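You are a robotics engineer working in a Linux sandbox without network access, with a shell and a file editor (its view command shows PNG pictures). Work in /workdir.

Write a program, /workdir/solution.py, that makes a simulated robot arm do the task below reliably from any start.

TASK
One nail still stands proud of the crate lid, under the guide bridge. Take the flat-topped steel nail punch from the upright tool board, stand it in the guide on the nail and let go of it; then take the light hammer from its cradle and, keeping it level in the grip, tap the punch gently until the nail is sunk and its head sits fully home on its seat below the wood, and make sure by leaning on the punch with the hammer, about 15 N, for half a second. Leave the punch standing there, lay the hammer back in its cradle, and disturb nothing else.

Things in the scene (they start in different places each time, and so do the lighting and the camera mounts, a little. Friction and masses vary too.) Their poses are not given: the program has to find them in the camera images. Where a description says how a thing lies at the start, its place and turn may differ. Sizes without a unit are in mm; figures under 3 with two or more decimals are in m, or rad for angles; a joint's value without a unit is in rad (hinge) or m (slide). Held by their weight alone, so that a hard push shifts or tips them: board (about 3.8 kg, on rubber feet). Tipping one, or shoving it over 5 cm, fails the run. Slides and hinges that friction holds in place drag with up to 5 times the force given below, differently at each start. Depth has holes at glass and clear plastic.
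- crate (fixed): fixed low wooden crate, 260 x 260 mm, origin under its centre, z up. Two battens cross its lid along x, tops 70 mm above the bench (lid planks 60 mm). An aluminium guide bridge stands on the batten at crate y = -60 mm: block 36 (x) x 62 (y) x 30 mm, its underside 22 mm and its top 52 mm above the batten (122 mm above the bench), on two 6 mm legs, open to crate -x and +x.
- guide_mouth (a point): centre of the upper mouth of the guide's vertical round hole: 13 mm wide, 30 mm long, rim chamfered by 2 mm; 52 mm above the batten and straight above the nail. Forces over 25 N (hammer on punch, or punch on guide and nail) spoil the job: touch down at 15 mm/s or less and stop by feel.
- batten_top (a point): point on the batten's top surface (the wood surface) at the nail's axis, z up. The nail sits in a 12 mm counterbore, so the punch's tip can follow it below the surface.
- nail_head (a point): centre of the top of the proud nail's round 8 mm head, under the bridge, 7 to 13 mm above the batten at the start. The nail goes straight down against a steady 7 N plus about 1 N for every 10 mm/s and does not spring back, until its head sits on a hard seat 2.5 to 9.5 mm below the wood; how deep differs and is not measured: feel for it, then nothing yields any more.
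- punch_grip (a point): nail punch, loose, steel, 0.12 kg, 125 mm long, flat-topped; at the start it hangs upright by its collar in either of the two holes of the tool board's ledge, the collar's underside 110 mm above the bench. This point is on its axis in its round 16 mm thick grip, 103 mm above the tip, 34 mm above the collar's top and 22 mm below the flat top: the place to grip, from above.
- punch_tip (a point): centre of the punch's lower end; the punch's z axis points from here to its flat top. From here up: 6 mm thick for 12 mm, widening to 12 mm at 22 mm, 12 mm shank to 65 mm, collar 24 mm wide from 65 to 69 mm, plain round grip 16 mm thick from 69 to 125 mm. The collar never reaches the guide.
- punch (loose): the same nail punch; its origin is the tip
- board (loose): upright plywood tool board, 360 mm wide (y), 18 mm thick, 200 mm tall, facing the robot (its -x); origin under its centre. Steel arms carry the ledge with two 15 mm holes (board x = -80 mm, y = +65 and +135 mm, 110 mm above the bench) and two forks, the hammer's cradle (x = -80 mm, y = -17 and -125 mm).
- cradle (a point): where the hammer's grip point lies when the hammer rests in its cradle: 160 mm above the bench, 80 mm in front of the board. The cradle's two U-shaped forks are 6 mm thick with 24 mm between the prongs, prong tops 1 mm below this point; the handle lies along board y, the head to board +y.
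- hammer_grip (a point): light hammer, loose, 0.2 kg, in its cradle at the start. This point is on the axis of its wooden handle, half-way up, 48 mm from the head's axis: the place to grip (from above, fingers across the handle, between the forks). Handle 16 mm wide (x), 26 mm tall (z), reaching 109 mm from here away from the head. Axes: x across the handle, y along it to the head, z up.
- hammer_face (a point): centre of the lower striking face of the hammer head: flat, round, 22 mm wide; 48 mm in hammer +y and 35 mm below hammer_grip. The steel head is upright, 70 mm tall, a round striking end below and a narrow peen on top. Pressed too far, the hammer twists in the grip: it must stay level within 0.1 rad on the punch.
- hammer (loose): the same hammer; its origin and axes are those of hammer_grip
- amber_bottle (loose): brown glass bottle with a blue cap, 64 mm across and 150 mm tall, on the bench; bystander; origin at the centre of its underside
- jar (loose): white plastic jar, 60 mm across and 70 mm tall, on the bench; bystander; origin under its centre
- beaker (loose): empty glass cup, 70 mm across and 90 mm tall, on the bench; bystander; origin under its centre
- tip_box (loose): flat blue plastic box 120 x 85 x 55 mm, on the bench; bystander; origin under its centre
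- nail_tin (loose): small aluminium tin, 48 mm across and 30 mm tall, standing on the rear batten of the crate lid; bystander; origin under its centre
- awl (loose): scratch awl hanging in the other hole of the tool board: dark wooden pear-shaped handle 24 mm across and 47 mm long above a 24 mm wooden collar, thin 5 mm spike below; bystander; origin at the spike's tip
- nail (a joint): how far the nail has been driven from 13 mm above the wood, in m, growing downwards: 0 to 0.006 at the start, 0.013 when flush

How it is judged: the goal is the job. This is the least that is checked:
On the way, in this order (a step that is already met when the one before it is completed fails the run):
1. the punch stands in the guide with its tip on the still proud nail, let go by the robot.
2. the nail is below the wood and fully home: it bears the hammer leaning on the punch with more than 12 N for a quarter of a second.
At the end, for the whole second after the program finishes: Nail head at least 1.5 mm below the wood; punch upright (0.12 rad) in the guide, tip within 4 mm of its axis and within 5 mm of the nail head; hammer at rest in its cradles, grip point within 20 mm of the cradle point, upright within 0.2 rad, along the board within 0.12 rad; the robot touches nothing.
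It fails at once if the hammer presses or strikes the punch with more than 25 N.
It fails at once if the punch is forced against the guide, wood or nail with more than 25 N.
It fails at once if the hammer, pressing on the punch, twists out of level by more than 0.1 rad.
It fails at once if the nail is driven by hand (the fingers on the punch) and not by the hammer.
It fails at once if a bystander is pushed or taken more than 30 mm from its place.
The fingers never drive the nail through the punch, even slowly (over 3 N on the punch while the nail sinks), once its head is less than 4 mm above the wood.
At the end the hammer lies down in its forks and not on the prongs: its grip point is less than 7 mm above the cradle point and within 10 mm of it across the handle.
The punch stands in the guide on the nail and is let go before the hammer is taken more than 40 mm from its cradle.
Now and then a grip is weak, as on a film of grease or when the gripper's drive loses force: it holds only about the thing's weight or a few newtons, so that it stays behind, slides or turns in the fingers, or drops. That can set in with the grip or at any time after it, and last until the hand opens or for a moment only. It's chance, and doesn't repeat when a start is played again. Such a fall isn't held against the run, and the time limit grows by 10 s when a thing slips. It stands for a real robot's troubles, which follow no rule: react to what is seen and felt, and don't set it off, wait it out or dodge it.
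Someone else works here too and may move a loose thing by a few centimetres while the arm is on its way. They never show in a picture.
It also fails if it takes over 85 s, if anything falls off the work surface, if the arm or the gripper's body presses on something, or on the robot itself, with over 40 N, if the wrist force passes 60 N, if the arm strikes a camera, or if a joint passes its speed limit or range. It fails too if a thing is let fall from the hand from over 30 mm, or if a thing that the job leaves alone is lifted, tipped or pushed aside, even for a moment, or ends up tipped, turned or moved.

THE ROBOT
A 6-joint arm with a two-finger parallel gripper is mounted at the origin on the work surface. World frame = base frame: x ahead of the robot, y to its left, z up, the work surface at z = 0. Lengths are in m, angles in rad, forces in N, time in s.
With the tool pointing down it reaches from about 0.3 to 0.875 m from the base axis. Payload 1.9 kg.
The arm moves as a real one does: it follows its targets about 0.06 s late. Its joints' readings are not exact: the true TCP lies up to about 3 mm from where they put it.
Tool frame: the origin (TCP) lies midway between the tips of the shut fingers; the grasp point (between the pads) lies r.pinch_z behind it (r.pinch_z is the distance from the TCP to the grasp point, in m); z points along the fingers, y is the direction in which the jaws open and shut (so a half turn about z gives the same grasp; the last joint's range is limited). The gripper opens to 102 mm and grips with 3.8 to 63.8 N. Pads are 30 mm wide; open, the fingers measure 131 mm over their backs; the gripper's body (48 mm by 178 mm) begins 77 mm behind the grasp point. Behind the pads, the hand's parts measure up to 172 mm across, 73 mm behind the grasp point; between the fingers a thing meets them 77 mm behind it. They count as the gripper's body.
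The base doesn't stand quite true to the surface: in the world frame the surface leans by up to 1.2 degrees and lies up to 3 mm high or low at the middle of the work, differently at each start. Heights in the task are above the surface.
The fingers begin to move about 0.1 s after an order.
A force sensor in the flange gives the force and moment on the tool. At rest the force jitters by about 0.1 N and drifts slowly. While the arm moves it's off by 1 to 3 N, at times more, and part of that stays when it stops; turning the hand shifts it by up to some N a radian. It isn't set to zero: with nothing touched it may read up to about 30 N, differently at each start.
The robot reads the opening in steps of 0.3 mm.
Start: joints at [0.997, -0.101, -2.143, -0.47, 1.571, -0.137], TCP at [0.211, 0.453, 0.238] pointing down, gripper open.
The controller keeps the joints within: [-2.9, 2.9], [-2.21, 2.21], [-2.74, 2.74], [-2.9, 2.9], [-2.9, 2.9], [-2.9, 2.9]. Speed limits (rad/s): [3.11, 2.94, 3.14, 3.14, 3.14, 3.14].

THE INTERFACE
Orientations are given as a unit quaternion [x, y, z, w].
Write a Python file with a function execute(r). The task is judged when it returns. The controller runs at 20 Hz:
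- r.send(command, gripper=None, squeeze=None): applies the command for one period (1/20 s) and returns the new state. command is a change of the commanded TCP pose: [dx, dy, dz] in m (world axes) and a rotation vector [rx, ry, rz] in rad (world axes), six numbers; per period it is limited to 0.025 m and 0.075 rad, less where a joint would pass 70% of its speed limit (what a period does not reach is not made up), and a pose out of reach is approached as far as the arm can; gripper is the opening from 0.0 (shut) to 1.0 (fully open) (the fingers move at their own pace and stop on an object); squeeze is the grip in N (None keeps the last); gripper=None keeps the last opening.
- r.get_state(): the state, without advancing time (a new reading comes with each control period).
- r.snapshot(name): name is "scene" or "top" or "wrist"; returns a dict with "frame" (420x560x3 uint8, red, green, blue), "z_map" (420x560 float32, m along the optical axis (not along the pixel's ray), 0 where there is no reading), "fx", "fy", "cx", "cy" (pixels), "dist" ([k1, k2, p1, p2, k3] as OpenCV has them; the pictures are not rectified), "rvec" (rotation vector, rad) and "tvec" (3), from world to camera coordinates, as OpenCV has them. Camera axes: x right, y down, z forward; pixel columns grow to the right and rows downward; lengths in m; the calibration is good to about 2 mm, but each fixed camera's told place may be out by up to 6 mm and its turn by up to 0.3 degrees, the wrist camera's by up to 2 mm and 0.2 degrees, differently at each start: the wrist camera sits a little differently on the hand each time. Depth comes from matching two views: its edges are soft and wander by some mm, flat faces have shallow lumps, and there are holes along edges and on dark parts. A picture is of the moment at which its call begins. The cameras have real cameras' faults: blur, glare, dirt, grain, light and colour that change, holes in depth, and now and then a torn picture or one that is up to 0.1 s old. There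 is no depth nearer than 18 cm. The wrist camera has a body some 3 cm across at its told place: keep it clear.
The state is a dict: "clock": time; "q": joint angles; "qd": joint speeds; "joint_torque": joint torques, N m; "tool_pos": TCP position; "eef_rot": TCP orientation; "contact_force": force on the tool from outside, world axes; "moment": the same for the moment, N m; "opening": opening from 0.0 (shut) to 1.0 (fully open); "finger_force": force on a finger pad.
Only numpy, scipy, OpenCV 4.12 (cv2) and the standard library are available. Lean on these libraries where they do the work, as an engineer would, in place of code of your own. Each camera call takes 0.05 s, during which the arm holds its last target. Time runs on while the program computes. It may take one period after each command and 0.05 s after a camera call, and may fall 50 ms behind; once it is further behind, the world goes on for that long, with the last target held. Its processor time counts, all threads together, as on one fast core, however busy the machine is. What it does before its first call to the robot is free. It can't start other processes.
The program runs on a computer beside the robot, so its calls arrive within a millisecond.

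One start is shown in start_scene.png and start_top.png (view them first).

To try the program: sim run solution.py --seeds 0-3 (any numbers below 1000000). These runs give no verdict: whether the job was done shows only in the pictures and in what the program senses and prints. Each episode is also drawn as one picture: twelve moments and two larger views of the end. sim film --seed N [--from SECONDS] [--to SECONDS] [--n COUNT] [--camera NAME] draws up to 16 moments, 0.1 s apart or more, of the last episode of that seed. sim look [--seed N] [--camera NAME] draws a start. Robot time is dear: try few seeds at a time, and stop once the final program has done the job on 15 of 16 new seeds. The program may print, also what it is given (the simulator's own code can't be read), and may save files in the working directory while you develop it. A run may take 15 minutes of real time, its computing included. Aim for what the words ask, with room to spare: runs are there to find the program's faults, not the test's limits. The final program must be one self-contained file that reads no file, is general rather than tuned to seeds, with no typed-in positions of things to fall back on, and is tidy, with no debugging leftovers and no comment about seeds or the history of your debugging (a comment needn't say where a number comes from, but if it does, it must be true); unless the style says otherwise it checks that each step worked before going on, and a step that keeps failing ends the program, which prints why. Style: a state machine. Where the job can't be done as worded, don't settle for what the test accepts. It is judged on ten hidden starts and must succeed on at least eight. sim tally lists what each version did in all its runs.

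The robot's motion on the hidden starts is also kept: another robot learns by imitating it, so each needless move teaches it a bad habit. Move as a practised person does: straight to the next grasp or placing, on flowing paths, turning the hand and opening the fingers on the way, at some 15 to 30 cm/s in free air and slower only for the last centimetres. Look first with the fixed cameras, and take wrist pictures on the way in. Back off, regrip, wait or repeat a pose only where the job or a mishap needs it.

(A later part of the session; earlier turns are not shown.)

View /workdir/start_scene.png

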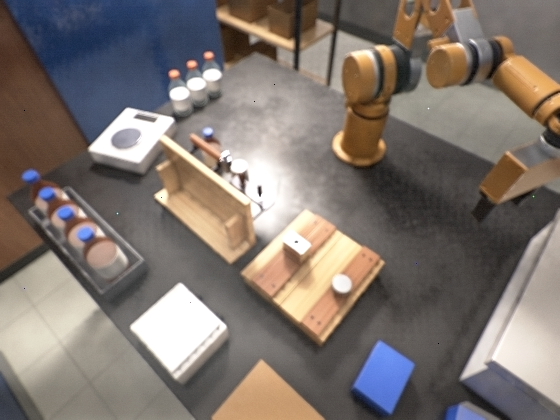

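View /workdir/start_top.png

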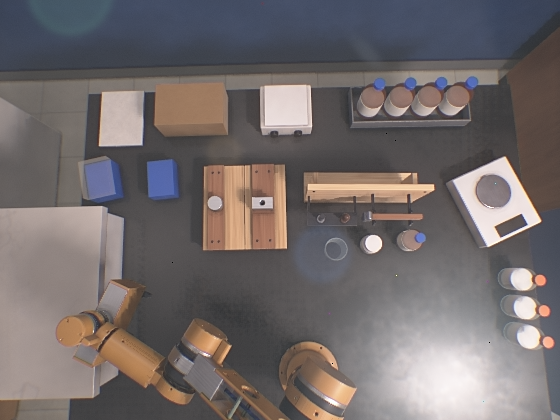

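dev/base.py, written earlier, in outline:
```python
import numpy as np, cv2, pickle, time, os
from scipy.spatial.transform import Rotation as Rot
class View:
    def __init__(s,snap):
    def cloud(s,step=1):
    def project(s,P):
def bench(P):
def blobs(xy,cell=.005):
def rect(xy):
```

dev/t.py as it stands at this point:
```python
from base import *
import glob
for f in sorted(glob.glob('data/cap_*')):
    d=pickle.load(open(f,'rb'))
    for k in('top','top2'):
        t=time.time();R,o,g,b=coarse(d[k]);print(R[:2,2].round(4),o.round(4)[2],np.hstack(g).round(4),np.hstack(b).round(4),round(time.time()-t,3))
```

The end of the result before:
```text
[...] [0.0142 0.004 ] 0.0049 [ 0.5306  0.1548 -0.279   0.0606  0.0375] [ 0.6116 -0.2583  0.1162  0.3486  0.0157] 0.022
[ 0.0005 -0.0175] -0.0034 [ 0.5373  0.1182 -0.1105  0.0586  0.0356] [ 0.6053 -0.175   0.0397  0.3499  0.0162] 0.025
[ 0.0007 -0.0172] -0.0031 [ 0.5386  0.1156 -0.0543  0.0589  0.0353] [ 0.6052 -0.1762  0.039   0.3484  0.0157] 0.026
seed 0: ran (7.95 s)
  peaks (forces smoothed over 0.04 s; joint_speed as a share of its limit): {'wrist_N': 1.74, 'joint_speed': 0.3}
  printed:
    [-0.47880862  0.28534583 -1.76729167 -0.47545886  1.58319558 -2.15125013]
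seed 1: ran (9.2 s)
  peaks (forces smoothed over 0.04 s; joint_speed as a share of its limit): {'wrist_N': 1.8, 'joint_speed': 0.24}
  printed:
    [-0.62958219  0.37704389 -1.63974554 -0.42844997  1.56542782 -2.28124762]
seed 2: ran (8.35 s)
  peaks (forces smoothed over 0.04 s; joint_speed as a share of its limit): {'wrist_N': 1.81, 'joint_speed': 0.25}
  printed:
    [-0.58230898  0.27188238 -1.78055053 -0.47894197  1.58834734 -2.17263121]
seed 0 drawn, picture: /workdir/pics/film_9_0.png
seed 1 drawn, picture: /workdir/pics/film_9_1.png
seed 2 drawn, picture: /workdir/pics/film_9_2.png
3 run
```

```bash
cd /workdir; cat > dev/t.py <<'E'
from base import *
import glob
rows=[]
for f in sorted(glob.glob('data/e1_*')):
    d=pickle.load(open(f,'rb'));print(f)
    rows.append(np.hstack([d['pics'][k][0]['frame'][...,::-1] for k in('g24','p27','h22')]))
cv2.imwrite('pics/a.png',np.vstack(rows))
np.set_printoptions(precision=4,suppress=True,linewidth=200)
for p,q,st in d['log'][:90:2]:
    print(round(st['clock'],2),((st['tool_pos']-p)*1e3).round(2),(Rot.from_quat(st['eef_rot'])*Rot.from_quat(q).inv()).as_rotvec(),st['contact_force'].round(2),st['moment'].round(3),round(st['opening'],3))
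rows=[]
for k in('g24','p27','p22','h27','h22'):
    v=View(d['pics'][k][0]);v.cloud();ray=_r=list(__import__('base')._rays.values())[0];W=(ray*v.z[...,None])@v.R+v.eye
    c=cv2.applyColorMap(np.clip(W[...,2]/.22*255,0,255).astype(np.uint8),cv2.COLORMAP_TURBO);c[v.z==0]=0;rows.append(c)
rows.append(d['pics']['topg'][0]['frame'][...,::-1])
cv2.imwrite('pics/b.png',np.vstack([np.hstack(rows[:3]),np.hstack(rows[3:])]))
E
python3 dev/t.py
```

View /workdir/pics/a.png

View /workdir/pics/b.png

```text
data/e1_4241.pkl
data/e1_5323.pkl
data/e1_5726.pkl
0.1 [-0.46  0.24 -0.01] [-0.     -0.     -0.0006] [  1.78 -10.84  -4.78] [-0.122  0.047 -0.145] 0.999
0.2 [-2.91  1.63 -0.03] [-0.0001 -0.0002 -0.0011] [  1.17 -10.38  -4.97] [-0.102  0.088 -0.142] 0.937
0.3 [-4.62  2.89  0.24] [ 0.0003 -0.0008 -0.003 ] [ 1.01 -9.85 -4.7 ] [-0.099  0.074 -0.133] 0.68
0.4 [-5.62  3.82  0.79] [ 0.0014 -0.0015 -0.006 ] [  1.35 -10.36  -3.93] [-0.106  0.067 -0.133] 0.483
0.5 [-6.71  4.52  0.99] [ 0.0019 -0.0019 -0.0087] [ 1.08 -9.2  -4.07] [-0.114  0.068 -0.129] 0.453
0.6 [-8.01  4.96  0.87] [ 0.002  -0.002  -0.0107] [ 1.46 -9.77 -5.07] [-0.117  0.059 -0.132] 0.451
0.7 [-9.24  5.28  0.9 ] [ 0.0022 -0.0023 -0.0124] [  1.57 -10.39  -6.27] [-0.123  0.063 -0.123] 0.451
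0.8 [-10.11   5.73   1.03] [ 0.0023 -0.0025 -0.0139] [  1.18 -10.72  -4.75] [-0.114  0.052 -0.118] 0.451
0.9 [-10.81   6.08   1.05] [ 0.0023 -0.0026 -0.0153] [ 1.62 -9.47 -4.77] [-0.112  0.047 -0.123] 0.451
1.0 [-11.34   6.33   1.06] [ 0.0022 -0.0026 -0.0164] [  1.67 -10.5   -3.64] [-0.121  0.045 -0.116] 0.451
1.1 [-11.71   6.48   1.08] [ 0.0022 -0.0027 -0.0173] [ 0.63 -9.86 -5.19] [-0.127  0.036 -0.117] 0.451
1.2 [-11.92   6.55   1.08] [ 0.0021 -0.0026 -0.0179] [ 1.99 -9.73 -5.44] [-0.12   0.021 -0.107] 0.451
1.3 [-11.97   6.5    1.05] [ 0.002  -0.0026 -0.0183] [ 1.54 -9.61 -3.05] [-0.121  0.016 -0.097] 0.451
1.4 [-11.86   6.37   1.  ] [ 0.0019 -0.0024 -0.0184] [ 3.16 -9.27 -5.41] [-0.132  0.01  -0.103] 0.451
1.5 [-11.6    6.17   0.94] [ 0.0018 -0.0023 -0.0183] [ 2.27 -9.63 -5.28] [-0.137  0.008 -0.097] 0.451
1.6 [-11.17   5.87   0.87] [ 0.0017 -0.0021 -0.0179] [ 1.68 -7.68 -6.33] [-0.14   0.003 -0.101] 0.451
1.7 [-10.58   5.48   0.81] [ 0.0016 -0.0019 -0.0173] [  1.59 -10.04  -5.43] [-0.142 -0.007 -0.094] 0.451
1.8 [-9.83  5.01  0.73] [ 0.0015 -0.0016 -0.0164] [ 1.65 -8.22 -3.77] [-0.147 -0.01  -0.087] 0.451
1.9 [-8.91  4.47  0.65] [ 0.0014 -0.0014 -0.0153] [ 3.3  -8.88 -3.9 ] [-0.147 -0.024 -0.09 ] 0.451
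2.0 [-7.82  3.84  0.56] [ 0.0014 -0.0012 -0.0138] [ 2.91 -8.89 -5.29] [-0.14  -0.028 -0.086] 0.451
2.1 [-6.56  3.12  0.48] [ 0.0014 -0.001  -0.0122] [ 2.93 -8.77 -5.23] [-0.152 -0.03  -0.077] 0.451
2.2 [-5.13  2.32  0.41] [ 0.0014 -0.0008 -0.0104] [ 3.86 -8.39 -6.13] [-0.147 -0.042 -0.08 ] 0.451
2.3 [-3.58  1.51  0.35] [ 0.0014 -0.0004 -0.0081] [ 3.77 -8.49 -4.9 ] [-0.152 -0.041 -0.07 ] 0.451
2.4 [-1.91  0.94  0.43] [ 0.0015 -0.0002 -0.0052] [ 3.38 -9.13 -4.35] [-0.156 -0.039 -0.079] 0.451
2.5 [-0.16  0.28  0.5 ] [ 0.0016 -0.0001 -0.002 ] [ 3.14 -8.62 -5.11] [-0.155 -0.045 -0.068] 0.451
2.6 [0.35 0.14 0.55] [ 0.0018  0.0001 -0.0005] [ 2.54 -8.67 -5.31] [-0.143 -0.015 -0.069] 0.451
2.7 [0.32 0.12 0.51] [ 0.0017  0.0002 -0.0004] [ 2.44 -8.55 -5.09] [-0.136 -0.014 -0.068] 0.451
2.9 [0.41 2.06 0.75] [ 0.0019 -0.0003  0.0005] [ 2.33 -8.24 -5.47] [-0.12  -0.015 -0.06 ] 0.451
3.0 [0.29 5.28 0.77] [ 0.0021 -0.0004  0.0025] [ 2.23 -8.26 -5.12] [-0.09  -0.017 -0.073] 0.451
3.1 [-0.02  6.9   0.26] [0.0019 0.0007 0.0024] [ 2.84 -8.18 -5.38] [-0.099 -0.019 -0.071] 0.451
3.2 [-0.03  7.86  0.07] [0.002  0.0014 0.0014] [ 4.13 -8.23 -5.92] [-0.105 -0.016 -0.078] 0.451
3.3 [0.28 8.82 0.19] [0.0021 0.0008 0.0005] [ 2.9  -8.   -5.47] [-0.115 -0.022 -0.076] 0.451
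3.4 [0.49 9.79 0.23] [0.0021 0.0003 0.0001] [ 3.42 -9.01 -4.75] [-0.115 -0.021 -0.075] 0.451
3.5 [ 0.63 10.75  0.23] [ 0.0021 -0.0001 -0.0001] [ 2.73 -8.04 -5.84] [-0.125 -0.025 -0.085] 0.451
3.6 [ 0.9  11.66  0.4 ] [ 0.0022 -0.0012 -0.0003] [ 3.23 -8.67 -6.63] [-0.129 -0.019 -0.08 ] 0.451
3.7 [ 1.26 12.42  0.73] [ 0.0024 -0.0028 -0.0004] [ 2.95 -8.84 -6.33] [-0.129 -0.018 -0.079] 0.451
3.8 [ 1.24 12.93  0.76] [ 0.0023 -0.0029 -0.0005] [ 4.2  -8.45 -5.02] [-0.129 -0.015 -0.081] 0.451
3.9 [ 1.23 13.27  0.79] [ 0.0022 -0.003  -0.0006] [ 2.04 -8.29 -5.6 ] [-0.129 -0.012 -0.08 ] 0.451
4.0 [ 1.22 13.42  0.85] [ 0.002  -0.0032 -0.0008] [ 2.65 -8.02 -6.07] [-0.137 -0.02  -0.075] 0.451
4.1 [ 1.19 13.38  0.89] [ 0.0019 -0.0033 -0.001 ] [ 2.65 -8.29 -5.32] [-0.143 -0.01  -0.086] 0.451
4.2 [ 1.14 13.17  0.93] [ 0.0017 -0.0033 -0.0012] [ 2.83 -9.27 -4.96] [-0.146 -0.015 -0.078] 0.451
4.3 [ 1.09 12.77  0.97] [ 0.0016 -0.0034 -0.0014] [ 4.31 -8.46 -5.13] [-0.143 -0.024 -0.079] 0.451
4.4 [ 0.45 12.28  0.2 ] [ 0.0016 -0.0019 -0.0016] [ 2.87 -8.21 -3.59] [-0.146 -0.005 -0.079] 0.451
4.5 [ 0.12 11.6  -0.04] [ 0.0017 -0.0013 -0.0018] [ 3.37 -8.08 -4.18] [-0.152 -0.018 -0.088] 0.451
4.6 [ 0.16 10.68  0.76] [ 0.0013 -0.0027 -0.002 ] [ 4.1  -9.29 -3.83] [-0.145 -0.016 -0.078] 0.451
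```

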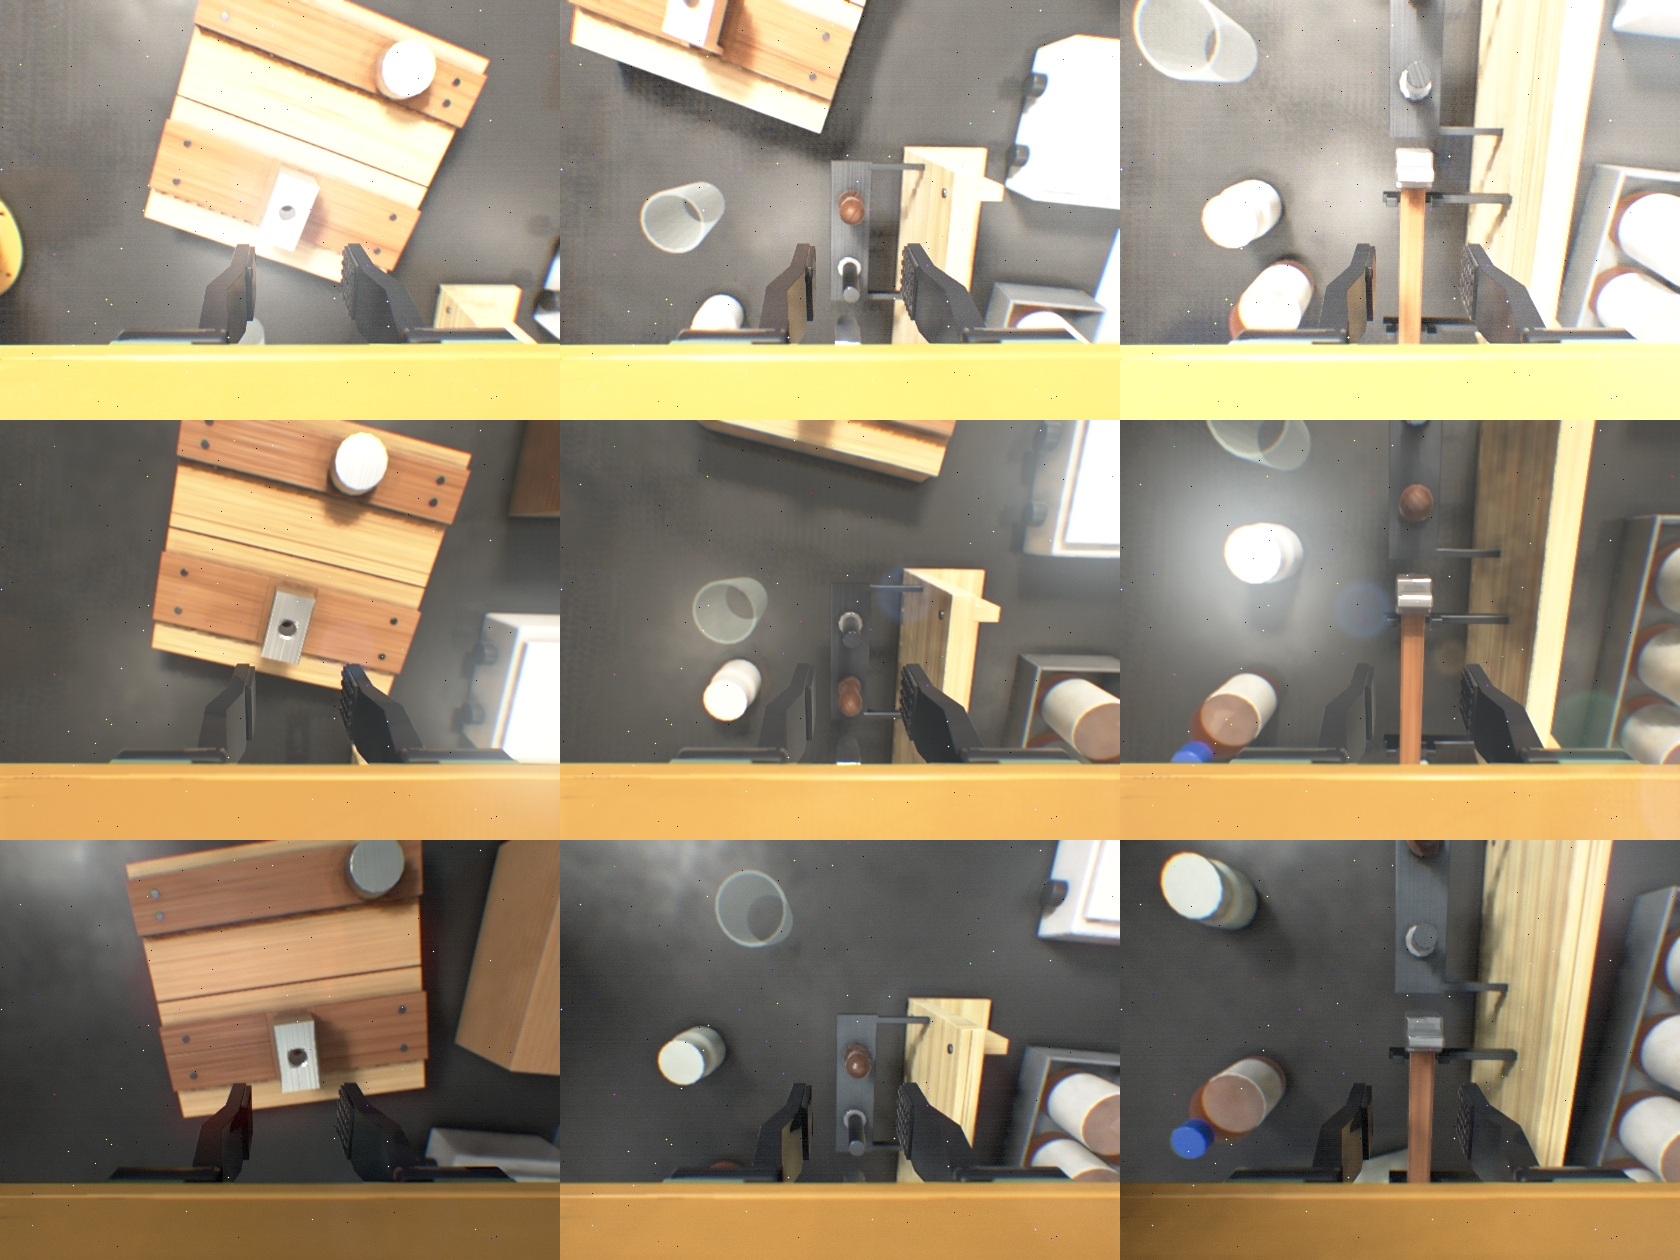

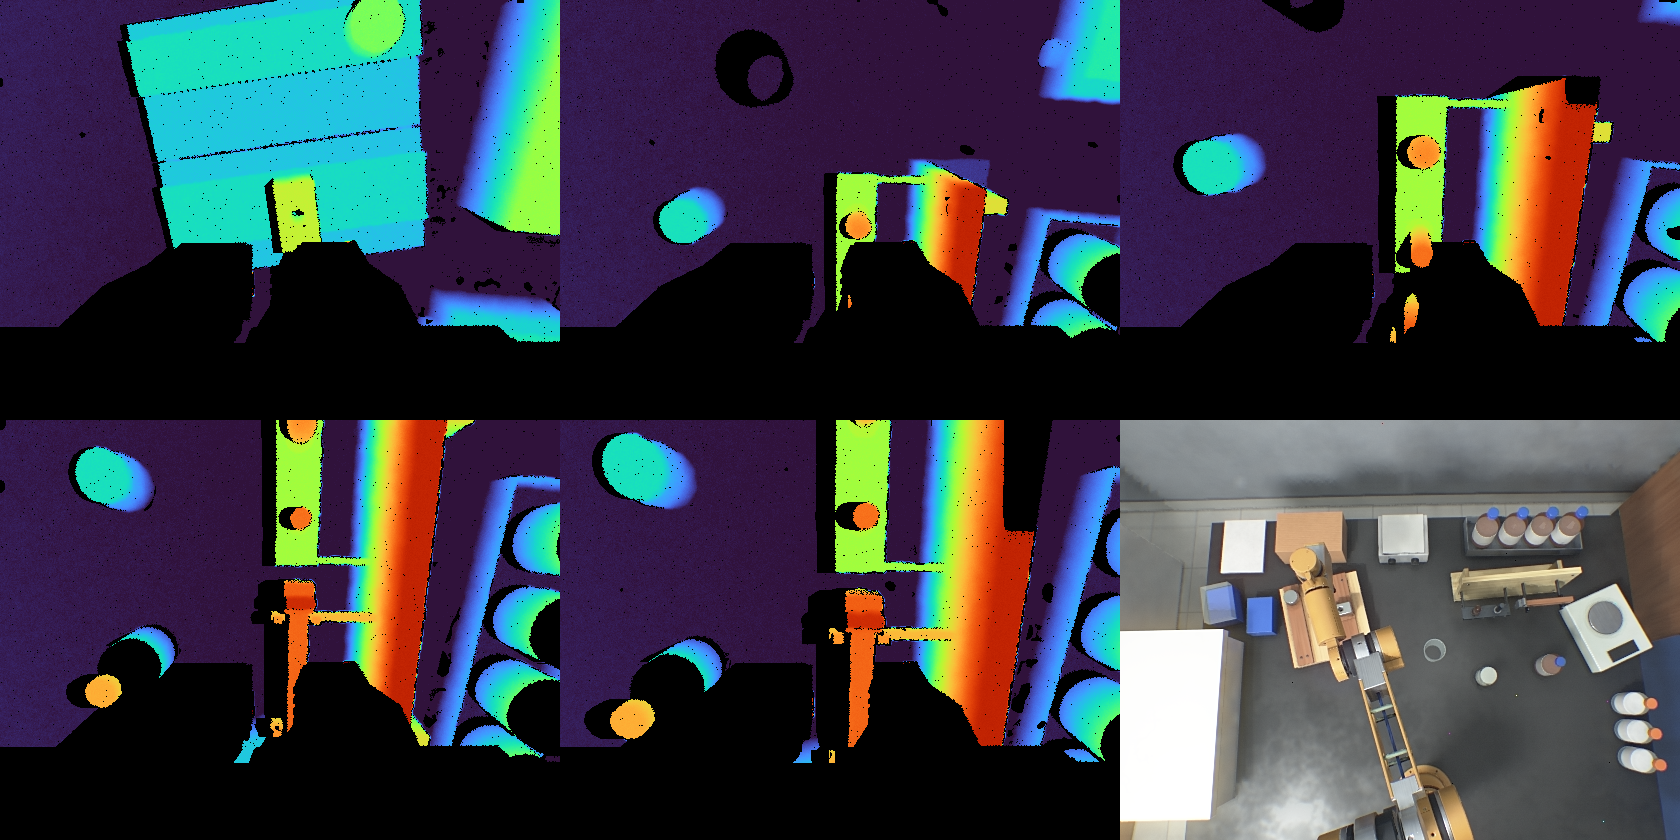

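```bash
cd /workdir; cat > dev/t.py <<'E'
from base import *
import glob
np.set_printoptions(precision=4,suppress=True,linewidth=200)
rows=[]
for f in sorted(glob.glob('data/e1_*')):
    d=pickle.load(open(f,'rb'));Rb,o,g,b=d['co'];print(f)
    Rz=Rot.from_euler('z',b[1]).as_matrix()
    row=[]
    for k in('g24','p27','p22','h27','h22'):
        B=(View(d['pics'][k][0]).cloud()-o)@Rb
        Q=B[abs(B[:,2])<.012];A=np.c_[Q[:,:2]-Q[:,:2].mean(0),np.ones(len(Q))];m=np.ones(len(Q),bool)
        for t in(.004,.002,.002):c=np.linalg.lstsq(A[m],Q[m,2],rcond=None)[0];m=abs(A@c-Q[:,2])<t
        print(k,'bench',c,np.std((A@c-Q[:,2])[m]).round(5),end=' ')
        if k=='g24':
            q=B[(np.linalg.norm(B[:,:2]-g[0],axis=1)<.05)&(B[:,2]>.112)];print(np.median(q[:,2]),np.array(cv2.minAreaRect((q[:,:2]-g[0]).astype('f4'))[0]));continue
        L=(B-np.r_[b[0],0])@Rz
        q=L[(abs(L[:,0]+.08)<.015)&(L[:,1]>.04)&(abs(L[:,2]-.11)<.008)];print('ledge',np.median(q[:,2]),end=' ')
        q=L[(abs(L[:,0]+.009)<.012)&(abs(L[:,1])<.17)&(abs(L[:,2]-.12)<.06)];print('face',np.linalg.lstsq(np.c_[q[:,1],q[:,2]-.12,np.ones(len(q))],q[:,0],rcond=None)[0])
        if k in('p22','h22'):
            im=np.zeros((800,330),np.float32);q=L[(L[:,0]>-.13)&(L[:,0]<.03)&(abs(L[:,1])<.195)];q=q[np.argsort(q[:,2])]
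            im[((.2-q[:,1])*2000).astype(int),((q[:,0]+.13)*2000).astype(int)]=q[:,2];im=cv2.dilate(im,np.ones((2,2)))
            c=cv2.applyColorMap(np.clip((im-.09)/.12*255,0,255).astype(np.uint8),cv2.COLORMAP_TURBO)
            for y in(.135,.065,-.017,-.125):cv2.drawMarker(c,(100,int((.2-y)*2000)),(255,255,255),0,12)
            rows.append(c[:,:290])
        if k=='h22':
            side=np.zeros((400,1600,3),np.uint8);q=L[(abs(L[:,0]+.08)<.022)&(abs(L[:,1])<.195)&(L[:,2]>.1)&(L[:,2]<.1999)]
            side[((.2-q[:,2])*4000).astype(int),((q[:,1]+.2)*4000).astype(int)]=255
            for z in range(0,400,40):side[z,::4]=(0,255,0)
            side[::4,::80]=(0,0,255)
            globals().setdefault('sides',[]).append(side)
cv2.imwrite('pics/a.png',np.hstack(rows));cv2.imwrite('pics/b.png',np.vstack(sides))
E
python3 dev/t.py
```

View /workdir/pics/a.png

View /workdir/pics/b.png

```text
data/e1_4241.pkl
g24 bench [0.0041 0.0034 0.0013] 0.00081 0.12295701972762718 [-0.0053 -0.006 ]
p27 bench [0.0057 0.0009 0.0014] 0.00084 ledge 0.11161390647288842 face [-0.0031 -0.0027 -0.006 ]
p22 bench [ 0.0061 -0.      0.0012] 0.0008 ledge 0.11156636168843165 face [ 0.0072 -0.0065 -0.0073]
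h27 bench [ 0.0067 -0.0017  0.0012] 0.00084 ledge 0.11173516369536597 face [ 0.0137 -0.0058 -0.0071]
h22 bench [ 0.0068 -0.0017  0.0012] 0.0008 ledge 0.11152392227285363 face [ 0.0142 -0.0066 -0.0074]
data/e1_5323.pkl
g24 bench [ 0.0048  0.0049 -0.0075] 0.00082 0.1147981225600595 [-0.0083 -0.0041]
p27 bench [ 0.007   0.0013 -0.0076] 0.00085 ledge 0.10331811543266801 face [-0.0076  0.0025 -0.0063]
p22 bench [ 0.0073  0.0002 -0.0074] 0.00081 ledge 0.10341146440805847 face [ 0.0042 -0.0043 -0.0077]
h27 bench [ 0.0077 -0.0015 -0.0076] 0.00085 ledge 0.10337341420432128 face [ 0.0106 -0.006  -0.007 ]
h22 bench [ 0.0076 -0.0013 -0.0075] 0.00081 ledge 0.1033247342272041 face [ 0.0093 -0.007  -0.0075]
data/e1_5726.pkl
g24 bench [ 0.0057  0.0004 -0.0021] 0.00082 0.12041103121289343 [ 0.0065 -0.0075]
p27 bench [ 0.0095 -0.0049 -0.0001] 0.00084 ledge 0.11092702628222345 face [-0.0142 -0.0004  0.0001]
p22 bench [ 0.0097 -0.0061  0.0001] 0.0008 ledge 0.11110605841854522 face [ 0.0033 -0.0025 -0.0021]
h27 bench [ 0.01   -0.0074  0.0004] 0.00085 ledge 0.11095828469528708 face [ 0.0134 -0.0086 -0.0021]
h22 bench [ 0.0103 -0.0076  0.0004] 0.0008 ledge 0.11105740270433348 face [ 0.0138 -0.0108 -0.0025]
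```

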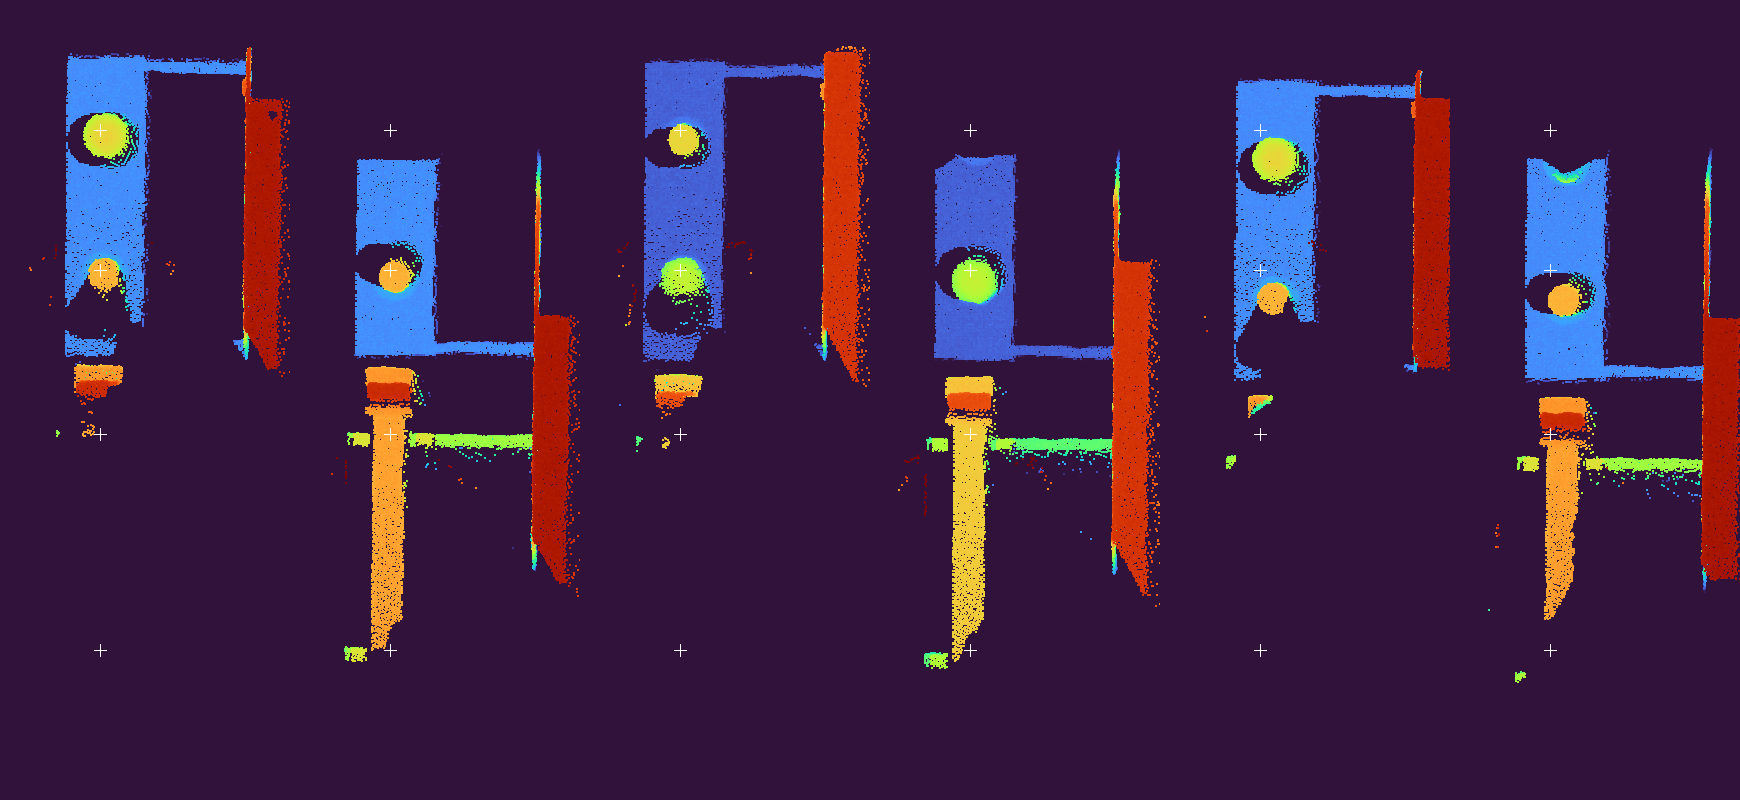

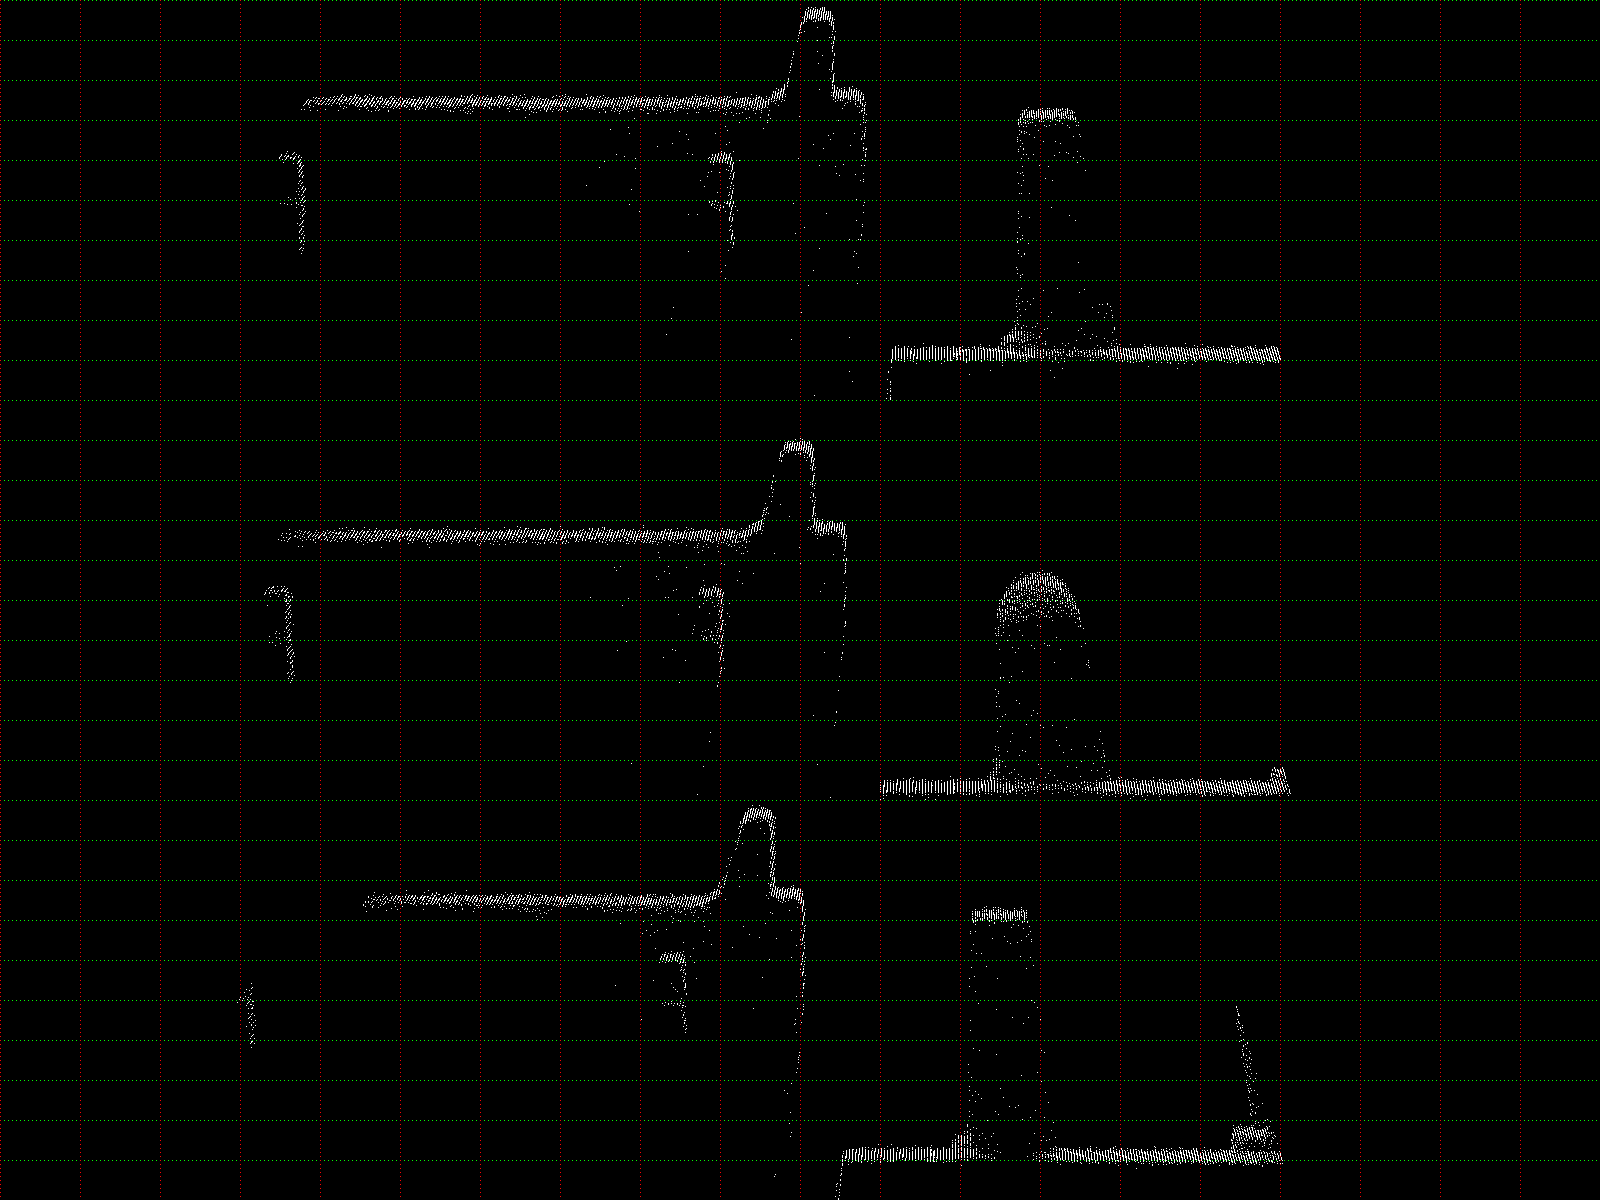

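```bash
cd /workdir; cat > dev/lib.py <<'E'
import cv2
import numpy as np
from scipy.optimize import least_squares
from scipy.spatial.transform import Rotation as Rot

cv2.setNumThreads(1)
DT = 0.05
UP = np.array([0.0, 0.0, 1.0])
HAND_DOWN = Rot.from_euler('xz', [np.pi, np.pi / 2])

class Frame:
    def __init__(self, rot, pos):
        self.rot, self.pos = rot, np.array(pos, float)
    def out(self, p):
        return np.asarray(p, float) @ self.rot.as_matrix().T + self.pos
    def into(self, p):
        return (np.asarray(p, float) - self.pos) @ self.rot.as_matrix()
    def shifted(self, x=0.0, y=0.0, z=0.0, yaw=0.0):
        return Frame(self.rot * Rot.from_rotvec(yaw * UP), self.out([x, y, z]))
    @property
    def up(self):
        return self.rot.apply(UP)

class View:
    rays = {}
    def __init__(self, snap):
        self.image, self.depth = snap['frame'], snap['z_map']
        self.K = np.array([[snap['fx'], 0, snap['cx']], [0, snap['fy'], snap['cy']], [0, 0, 1.0]])
        self.dist = np.asarray(snap['dist'], float)
        to_camera = Rot.from_rotvec(np.array(snap['rvec'], float))
        self.camera = Frame(to_camera.inv(), -to_camera.inv().apply(np.array(snap['tvec'], float)))
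        key = (self.K.tobytes(), self.dist.tobytes())
        if key not in self.rays:
            v, u = np.indices(self.depth.shape, np.float32)
            flat = cv2.undistortPoints(np.dstack([u, v]).reshape(-1, 1, 2), self.K, self.dist)
            self.rays[key] = np.c_[flat[:, 0], np.ones(len(flat), np.float32)]
        self.valid = np.flatnonzero(self.depth > 0)
        self.points = self.camera.out(self.rays[key][self.valid] * self.depth.reshape(-1, 1)[self.valid])
    def project(self,P):
        return cv2.projectPoints(self.camera.into(P).reshape(-1,3),np.zeros(3),np.zeros(3),self.K,self.dist)[0].reshape(-1,2)

def inside(p, x=None, y=None, z=None):
    keep = np.ones(len(p), bool)
    for axis, span in enumerate((x, y, z)):
        if span:
            keep &= (p[:, axis] > span[0]) & (p[:, axis] < span[1])
    return keep

def crop(p, **spans):
    return p[inside(p, **spans)]

def peak(values, width):
    v = np.sort(values)
    ends = np.searchsorted(v, v + width)
    best = np.argmax(ends - np.arange(len(v)))
    return np.median(v[best:ends[best]]), ends[best] - best

def trimmed_fit(A, b, tolerances, keep):
    for tolerance in tolerances:
        c = np.linalg.lstsq(A[keep], b[keep], rcond=None)[0]
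        keep = abs(A @ c - b) < tolerance
    return c, keep

def level(view, prior):
    p = crop(prior.into(view.points[::11]), z=(-0.035, 0.035))
    if len(p) < 300:
        return None
    near = abs(p[:, 2] - peak(p[:, 2], 0.01)[0]) < 0.012
    c, keep = trimmed_fit(np.c_[p[:, :2], np.ones(len(p))], p[:, 2], (0.008, 0.004, 0.003, 0.003), near)
    if keep.sum() < 300 or np.hypot(c[0], c[1]) > 0.04:
        return None
    return Frame(prior.rot * Rot.from_rotvec([c[1], -c[0], 0]), prior.out([0, 0, c[2]]))

def blobs(xy, cell=0.005, least=20):
    if len(xy) < least:
        return []
    ij = ((xy - xy.min(0)) / cell).astype(int) + 2
    grid = np.zeros(ij.max(0) + 3, np.uint8)
    grid[ij[:, 0], ij[:, 1]] = 1
    labels = cv2.connectedComponents(cv2.dilate(grid, np.ones((2, 2), np.uint8)))[1][ij[:, 0], ij[:, 1]]
    return [xy[labels == i] for i in np.flatnonzero(np.bincount(labels) >= least)]

def oblong(xy):
    spread, axes = np.linalg.eigh(np.cov(xy.T))
    along = axes[:, 1] * np.copysign(1, axes[1, 1])
    lo, hi = np.percentile((xy - xy.mean(0)) @ along, [0.5, 99.5])
    return xy.mean(0) + along * (lo + hi) / 2, np.arctan2(-along[0], along[1]), hi - lo, np.sqrt(12 * max(spread[0], 0))

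def survey_board(view, bench):
    p = crop(bench.into(view.points), x=(0.2, 0.95), z=(0.19, 0.215))
    for blob in blobs(p[:, :2]):
        centre, yaw, length, width = oblong(blob)
        if 0.32 < length < 0.40 and width < 0.04:
            return bench.shifted(*centre, yaw=yaw)

def survey_guide(view, bench):
    p = crop(bench.into(view.points), x=(0.1, 0.95), z=(-0.02, 0.3))
    for blob in blobs(crop(p, z=(0.111, 0.135))[:, :2]):
        centre, yaw, length, width = oblong(blob)
        if 0.045 < length < 0.08 and 0.022 < width < 0.05:
            ring = p[abs(np.hypot(*(p[:, :2] - centre).T) - 0.055) < 0.01, 2]
            if np.mean((ring > 0.05) & (ring < 0.08)) > 0.7:
                return bench.shifted(*centre, yaw=yaw)

HOLES = (0.065, 0.135)
def survey_hole(view, board):
    p = board.into(view.points)
    rgb = view.image.reshape(-1, 3)[view.valid].astype(float)
    redness = []
    for y in HOLES:
        c = rgb[inside(p, x=(-0.105, -0.055), y=(y - 0.028, y + 0.028), z=(0.135, 0.185))]
        if len(c) < 5:
            return None
        redness.append(np.mean((c[:, 0] - c[:, 2]) / (c[:, 0] + c[:, 2] + 1)))
    print(np.round(redness,3))
    return HOLES[int(np.argmin(redness))]

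ARMS = ((0.110, (0.0285, 0.1715)), (0.147, (-0.017, -0.125)))
def fit_board(view, prior):
    frame = level(view, prior)
    if frame is None:
        return None
    p = crop(frame.into(view.points), x=(-0.17, 0.08), y=(-0.25, 0.25), z=(0.03, 0.185))
    wall = p[::3][p[::3, 2] > 0.12]
    if len(wall) < 100:
        return None
    slopes = np.arange(-0.3, 0.301, 0.02)
    lines = [peak(wall[:, 0] - s * wall[:, 1], 0.004) for s in slopes]
    best = int(np.argmax([count for _, count in lines]))
    near = abs(p[:, 0] - slopes[best] * p[:, 1] - lines[best][0]) < 0.004
    c, keep = trimmed_fit(np.c_[p[:, 1], np.ones(len(p))], p[:, 0], (0.003, 0.002, 0.002), near)
    if keep.sum() < 300:
        return None
    frame = frame.shifted(x=c[1], yaw=-np.arctan(c[0])).shifted(x=0.009)
    p = crop(frame.into(view.points), x=(-0.055, -0.016), z=(0.1, 0.16))
    votes = np.concatenate([p[abs(p[:, 2] - z) < 0.0025, 1] - y for z, ys in ARMS for y in ys])
    votes = votes[abs(votes) < 0.07]
    if len(votes) < 40:
        return None
    y, count = peak(votes, 0.008)
    return frame.shifted(y=y) if count >= 40 else None

def fit_guide(view, prior):
    frame = level(view, prior)
    if frame is None:
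        return None
    p = crop(frame.into(view.points), x=(-0.06, 0.06), y=(-0.07, 0.07), z=(0.04, 0.128))
    top = crop(p, z=(0.117, 0.128))
    if len(top) < 500:
        return None
    z = np.median(top[:, 2])
    eye = frame.into(view.camera.pos)
    xy = eye[:2] + (p[:, :2] - eye[:2]) * ((eye[2] - z) / (eye[2] - p[:, 2]))[:, None]
    on_top = p[:, 2] > z - 0.003
    start = np.r_[np.median(top[:, :2], 0), 0]
    def depth_in(c, xy):
        d = (xy - c[:2]) @ np.array([[np.cos(c[2]), -np.sin(c[2])], [np.sin(c[2]), np.cos(c[2])]])
        return np.min((0.018, 0.031) - abs(d), axis=1)
    for soft in (0.004, 0.001):
        rim = abs(depth_in(start, xy)) < 2 * soft + 0.002
        q, label = xy[rim], on_top[rim]
        fit = least_squares(lambda c: 0.5 + 0.5 * np.tanh(depth_in(c, q) / soft) - label, start,
                            x_scale=(0.001, 0.001, 0.03), max_nfev=8)
        start = fit.x
    if np.mean(abs(fit.fun) > 0.6) > 0.15:
        return None
    return frame.shifted(start[0], start[1], z - 0.122, start[2])

def find_punch_top(view, frame, x, y, z, reach):
    p = crop(frame.into(view.points), x=(x - reach, x + reach), y=(y - reach, y + reach), z=(z[0], z[1]))
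    if len(p) < 60:
        return None
    h, count = peak(p[:, 2], 0.003)
    discs = blobs(p[abs(p[:, 2] - h) < 0.002, :2], 0.002, 60)
    if not discs:
        return None
    disc = max(discs, key=len)
    centre, radius = cv2.minEnclosingCircle((disc * 1000).astype(np.float32))
    return np.r_[np.median(disc,0), h], np.array(centre)/1000, radius, len(disc)

def find_hammer(view, board):
    p = crop(board.into(view.points), x=(-0.115, -0.045), y=(-0.17, 0.05), z=(0.16, 0.21))
    peen = crop(p, z=(0.191, 0.2))
    if len(peen) < 40:
        return None
    head = np.median(peen, 0)
    handle = crop(p, y=(head[1] - 0.1, head[1] - 0.016), z=(0.17, 0.177))
    if len(handle) < 100:
        return None
    return head, np.median(handle,0), np.percentile(peen[:,:2],[2,98],axis=0)
E
cat > dev/t.py <<'E'
from lib import *
import glob,pickle,time
np.set_printoptions(precision=4,suppress=True,linewidth=200)
W=Frame(Rot.identity(),[0,0,0])
def sh(f): return None if f is None else np.r_[f.pos,f.rot.as_rotvec()]
for f in sorted(glob.glob('data/cap_*')):
    d=pickle.load(open(f,'rb'));v=View(d['top']);be=level(v,Frame(Rot.identity(),[.45,0,0])).shifted(x=-.45)
    b=survey_board(v,be);print(sh(b),sh(fit_board(v,b)),survey_hole(v,b))
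for f in sorted(glob.glob('data/e1_*')):
    d=pickle.load(open(f,'rb'));print(f);v=View(d['pics']['top'][0]);be=level(v,Frame(Rot.identity(),[.45,0,0])).shifted(x=-.45)
    b=survey_board(v,be);g=survey_guide(v,be);hole=survey_hole(v,b);print(sh(b),sh(g))
    v=View(d['pics']['g24'][0]);t=time.time();G=fit_guide(v,g);print('guide',sh(G),time.time()-t)
    im=cv2.resize(v.image[...,::-1],None,fx=6,fy=6,interpolation=cv2.INTER_CUBIC);a=np.linspace(0,6.28,24)
    pts=np.r_[np.c_[.0085*np.cos(a),.0085*np.sin(a),a*0+.122],[[x,y,.122] for x in(-.018,.018) for y in(-.031,.031)]]
    for u in v.project(G.out(pts)):cv2.circle(im,tuple(((u+.5)*6).astype(int)),2,(0,255,0),-1)
    c=(v.project(G.out([0,0,.122]))[0]*6).astype(int);globals().setdefault('ims',[]).append(im[c[1]-280:c[1]+280,c[0]-250:c[0]+250])
    for k in('p27','p22','h27','h22'):
        t=time.time();v=View(d['pics'][k][0]);B=fit_board(v,b);print(k,sh(B),round(time.time()-t,3))
        print('   ',find_punch_top(v,B,-.08,hole,(.16,.18),.02),find_hammer(v,B))
cv2.imwrite('pics/a.png',np.hstack(ims))
E
python3 dev/t.py
```

View /workdir/pics/a.png

```text
[ 0.203 -0.012]
[ 0.6203 -0.2388  0.0022  0.0027 -0.0192 -0.0352] None 0.135
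[0.371 0.023]
[ 0.6417 -0.2358  0.0031  0.0143 -0.0065  0.0186] None 0.135
[-0.029  0.206]
[ 0.6651 -0.1732  0.0002  0.0126  0.0001  0.101 ] None 0.065
[-0.076  0.103]
[ 0.6464 -0.2865 -0.0026  0.005   0.0174  0.0799] None 0.065
[0.046 0.234]
[ 0.6111 -0.2569 -0.0025 -0.0028  0.0133  0.1158] None 0.065
[-0.067  0.13 ]
[ 0.6053 -0.1749 -0.0069  0.0178  0.0004  0.0394] None 0.065
data/e1_4241.pkl
[-0.029  0.206]
[ 0.6651 -0.1732  0.0002  0.0126  0.0001  0.101 ] [ 0.4241  0.1162  0.0041  0.0124  0.0026 -0.3069]
guide [ 0.4216  0.1147  0.005   0.016  -0.0015 -0.241 ] 0.018002986907958984
p27 [ 0.6675 -0.1772  0.0023  0.013  -0.0057  0.0882] 0.011
    (array([-0.0807,  0.0664,  0.1696]), array([-0.0803,  0.0664]), 7.567826747894287, 173) None
p22 [ 0.6678 -0.1785  0.0024  0.0121 -0.006   0.0896] 0.013
    (array([-0.0805,  0.0677,  0.1696]), array([-0.0798,  0.0673]), 7.970704555511475, 357) None
h27 [ 0.6684 -0.1763  0.0026  0.0104 -0.0066  0.0887] 0.013
    (array([-0.0803,  0.0636,  0.1696]), array([-0.0805,  0.0636]), 7.502945423126221, 296) (array([-0.0822,  0.0069,  0.1943]), array([-0.0823, -0.0482,  0.1725]), array([[-0.0928,  0.0032],
       [-0.073 ,  0.0098]]))
h22 [ 0.668  -0.1764  0.0026  0.0104 -0.0066  0.0886] 0.013
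    (array([-0.0805,  0.0639,  0.1698]), array([-0.0803,  0.064 ]), 7.586369037628174, 474) (array([-0.0825,  0.0067,  0.1944]), array([-0.0822, -0.049 ,  0.1725]), array([[-0.0921,  0.0023],
       [-0.0727,  0.0102]]))
data/e1_5323.pkl
[0.371 0.023]
[ 0.6417 -0.2358  0.0031  0.0143 -0.0065  0.0186] [ 0.5323  0.14    0.0078  0.0149 -0.005  -0.1869]
guide [ 0.5302  0.1406  0.0007  0.021  -0.0092 -0.2212] 0.017134428024291992
p27 [ 0.6433 -0.2417 -0.0038  0.0162 -0.0137  0.0076] 0.011
    (array([-0.0807,  0.1372,  0.1702]), array([-0.0803,  0.1362]), 7.949115753173828, 213) None
p22 [ 0.6438 -0.243  -0.0034  0.0149 -0.014   0.01  ] 0.013
    (array([-0.0807,  0.1371,  0.1704]), array([-0.0808,  0.1368]), 7.449091911315918, 383) None
h27 [ 0.645  -0.2406 -0.0034  0.0132 -0.0143  0.0098] 0.013
    None (array([-0.0819,  0.0038,  0.195 ]), array([-0.0822, -0.053 ,  0.1731]), array([[-0.0917,  0.    ],
       [-0.0716,  0.0071]]))
h22 [ 0.6445 -0.2406 -0.0033  0.0134 -0.0143  0.0111] 0.014
    None (array([-0.0818,  0.0039,  0.1951]), array([-0.0819, -0.0517,  0.1731]), array([[-0.092 , -0.0007],
       [-0.0719,  0.0075]]))
data/e1_5726.pkl
[-0.076  0.103]
[ 0.6464 -0.2865 -0.0026  0.005   0.0174  0.0799] [0.5727 0.2572 0.001  0.0064 0.017  0.2412]
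guide [ 0.5796  0.2514 -0.0008  0.0062  0.0116  0.2303] 0.0157926082611084
p27 [ 0.6557 -0.3024 -0.0007 -0.0001  0.0085  0.0726] 0.011
    None None
p22 [ 0.6551 -0.304  -0.0005 -0.0014  0.0083  0.0688] 0.013
    (array([-0.0807,  0.0673,  0.17  ]), array([-0.0803,  0.0667]), 7.810889720916748, 348) None
h27 [ 0.6559 -0.3015 -0.0007 -0.0025  0.0082  0.0703] 0.013
    (array([-0.0805,  0.0635,  0.1701]), array([-0.0804,  0.0637]), 7.597155570983887, 295) (array([-0.0803,  0.0031,  0.1949]), array([-0.0823, -0.0411,  0.1729]), array([[-0.0897, -0.001 ],
       [-0.0704,  0.0064]]))
h22 [ 0.6556 -0.3017 -0.0005 -0.0033  0.0076  0.07  ] 0.014
    (array([-0.0805,  0.0639,  0.17  ]), array([-0.0803,  0.0635]), 7.66864538192749, 480) (array([-0.08  ,  0.0036,  0.1947]), array([-0.0812, -0.0454,  0.1728]), array([[-0.0906, -0.0012],
       [-0.0703,  0.0068]]))
```

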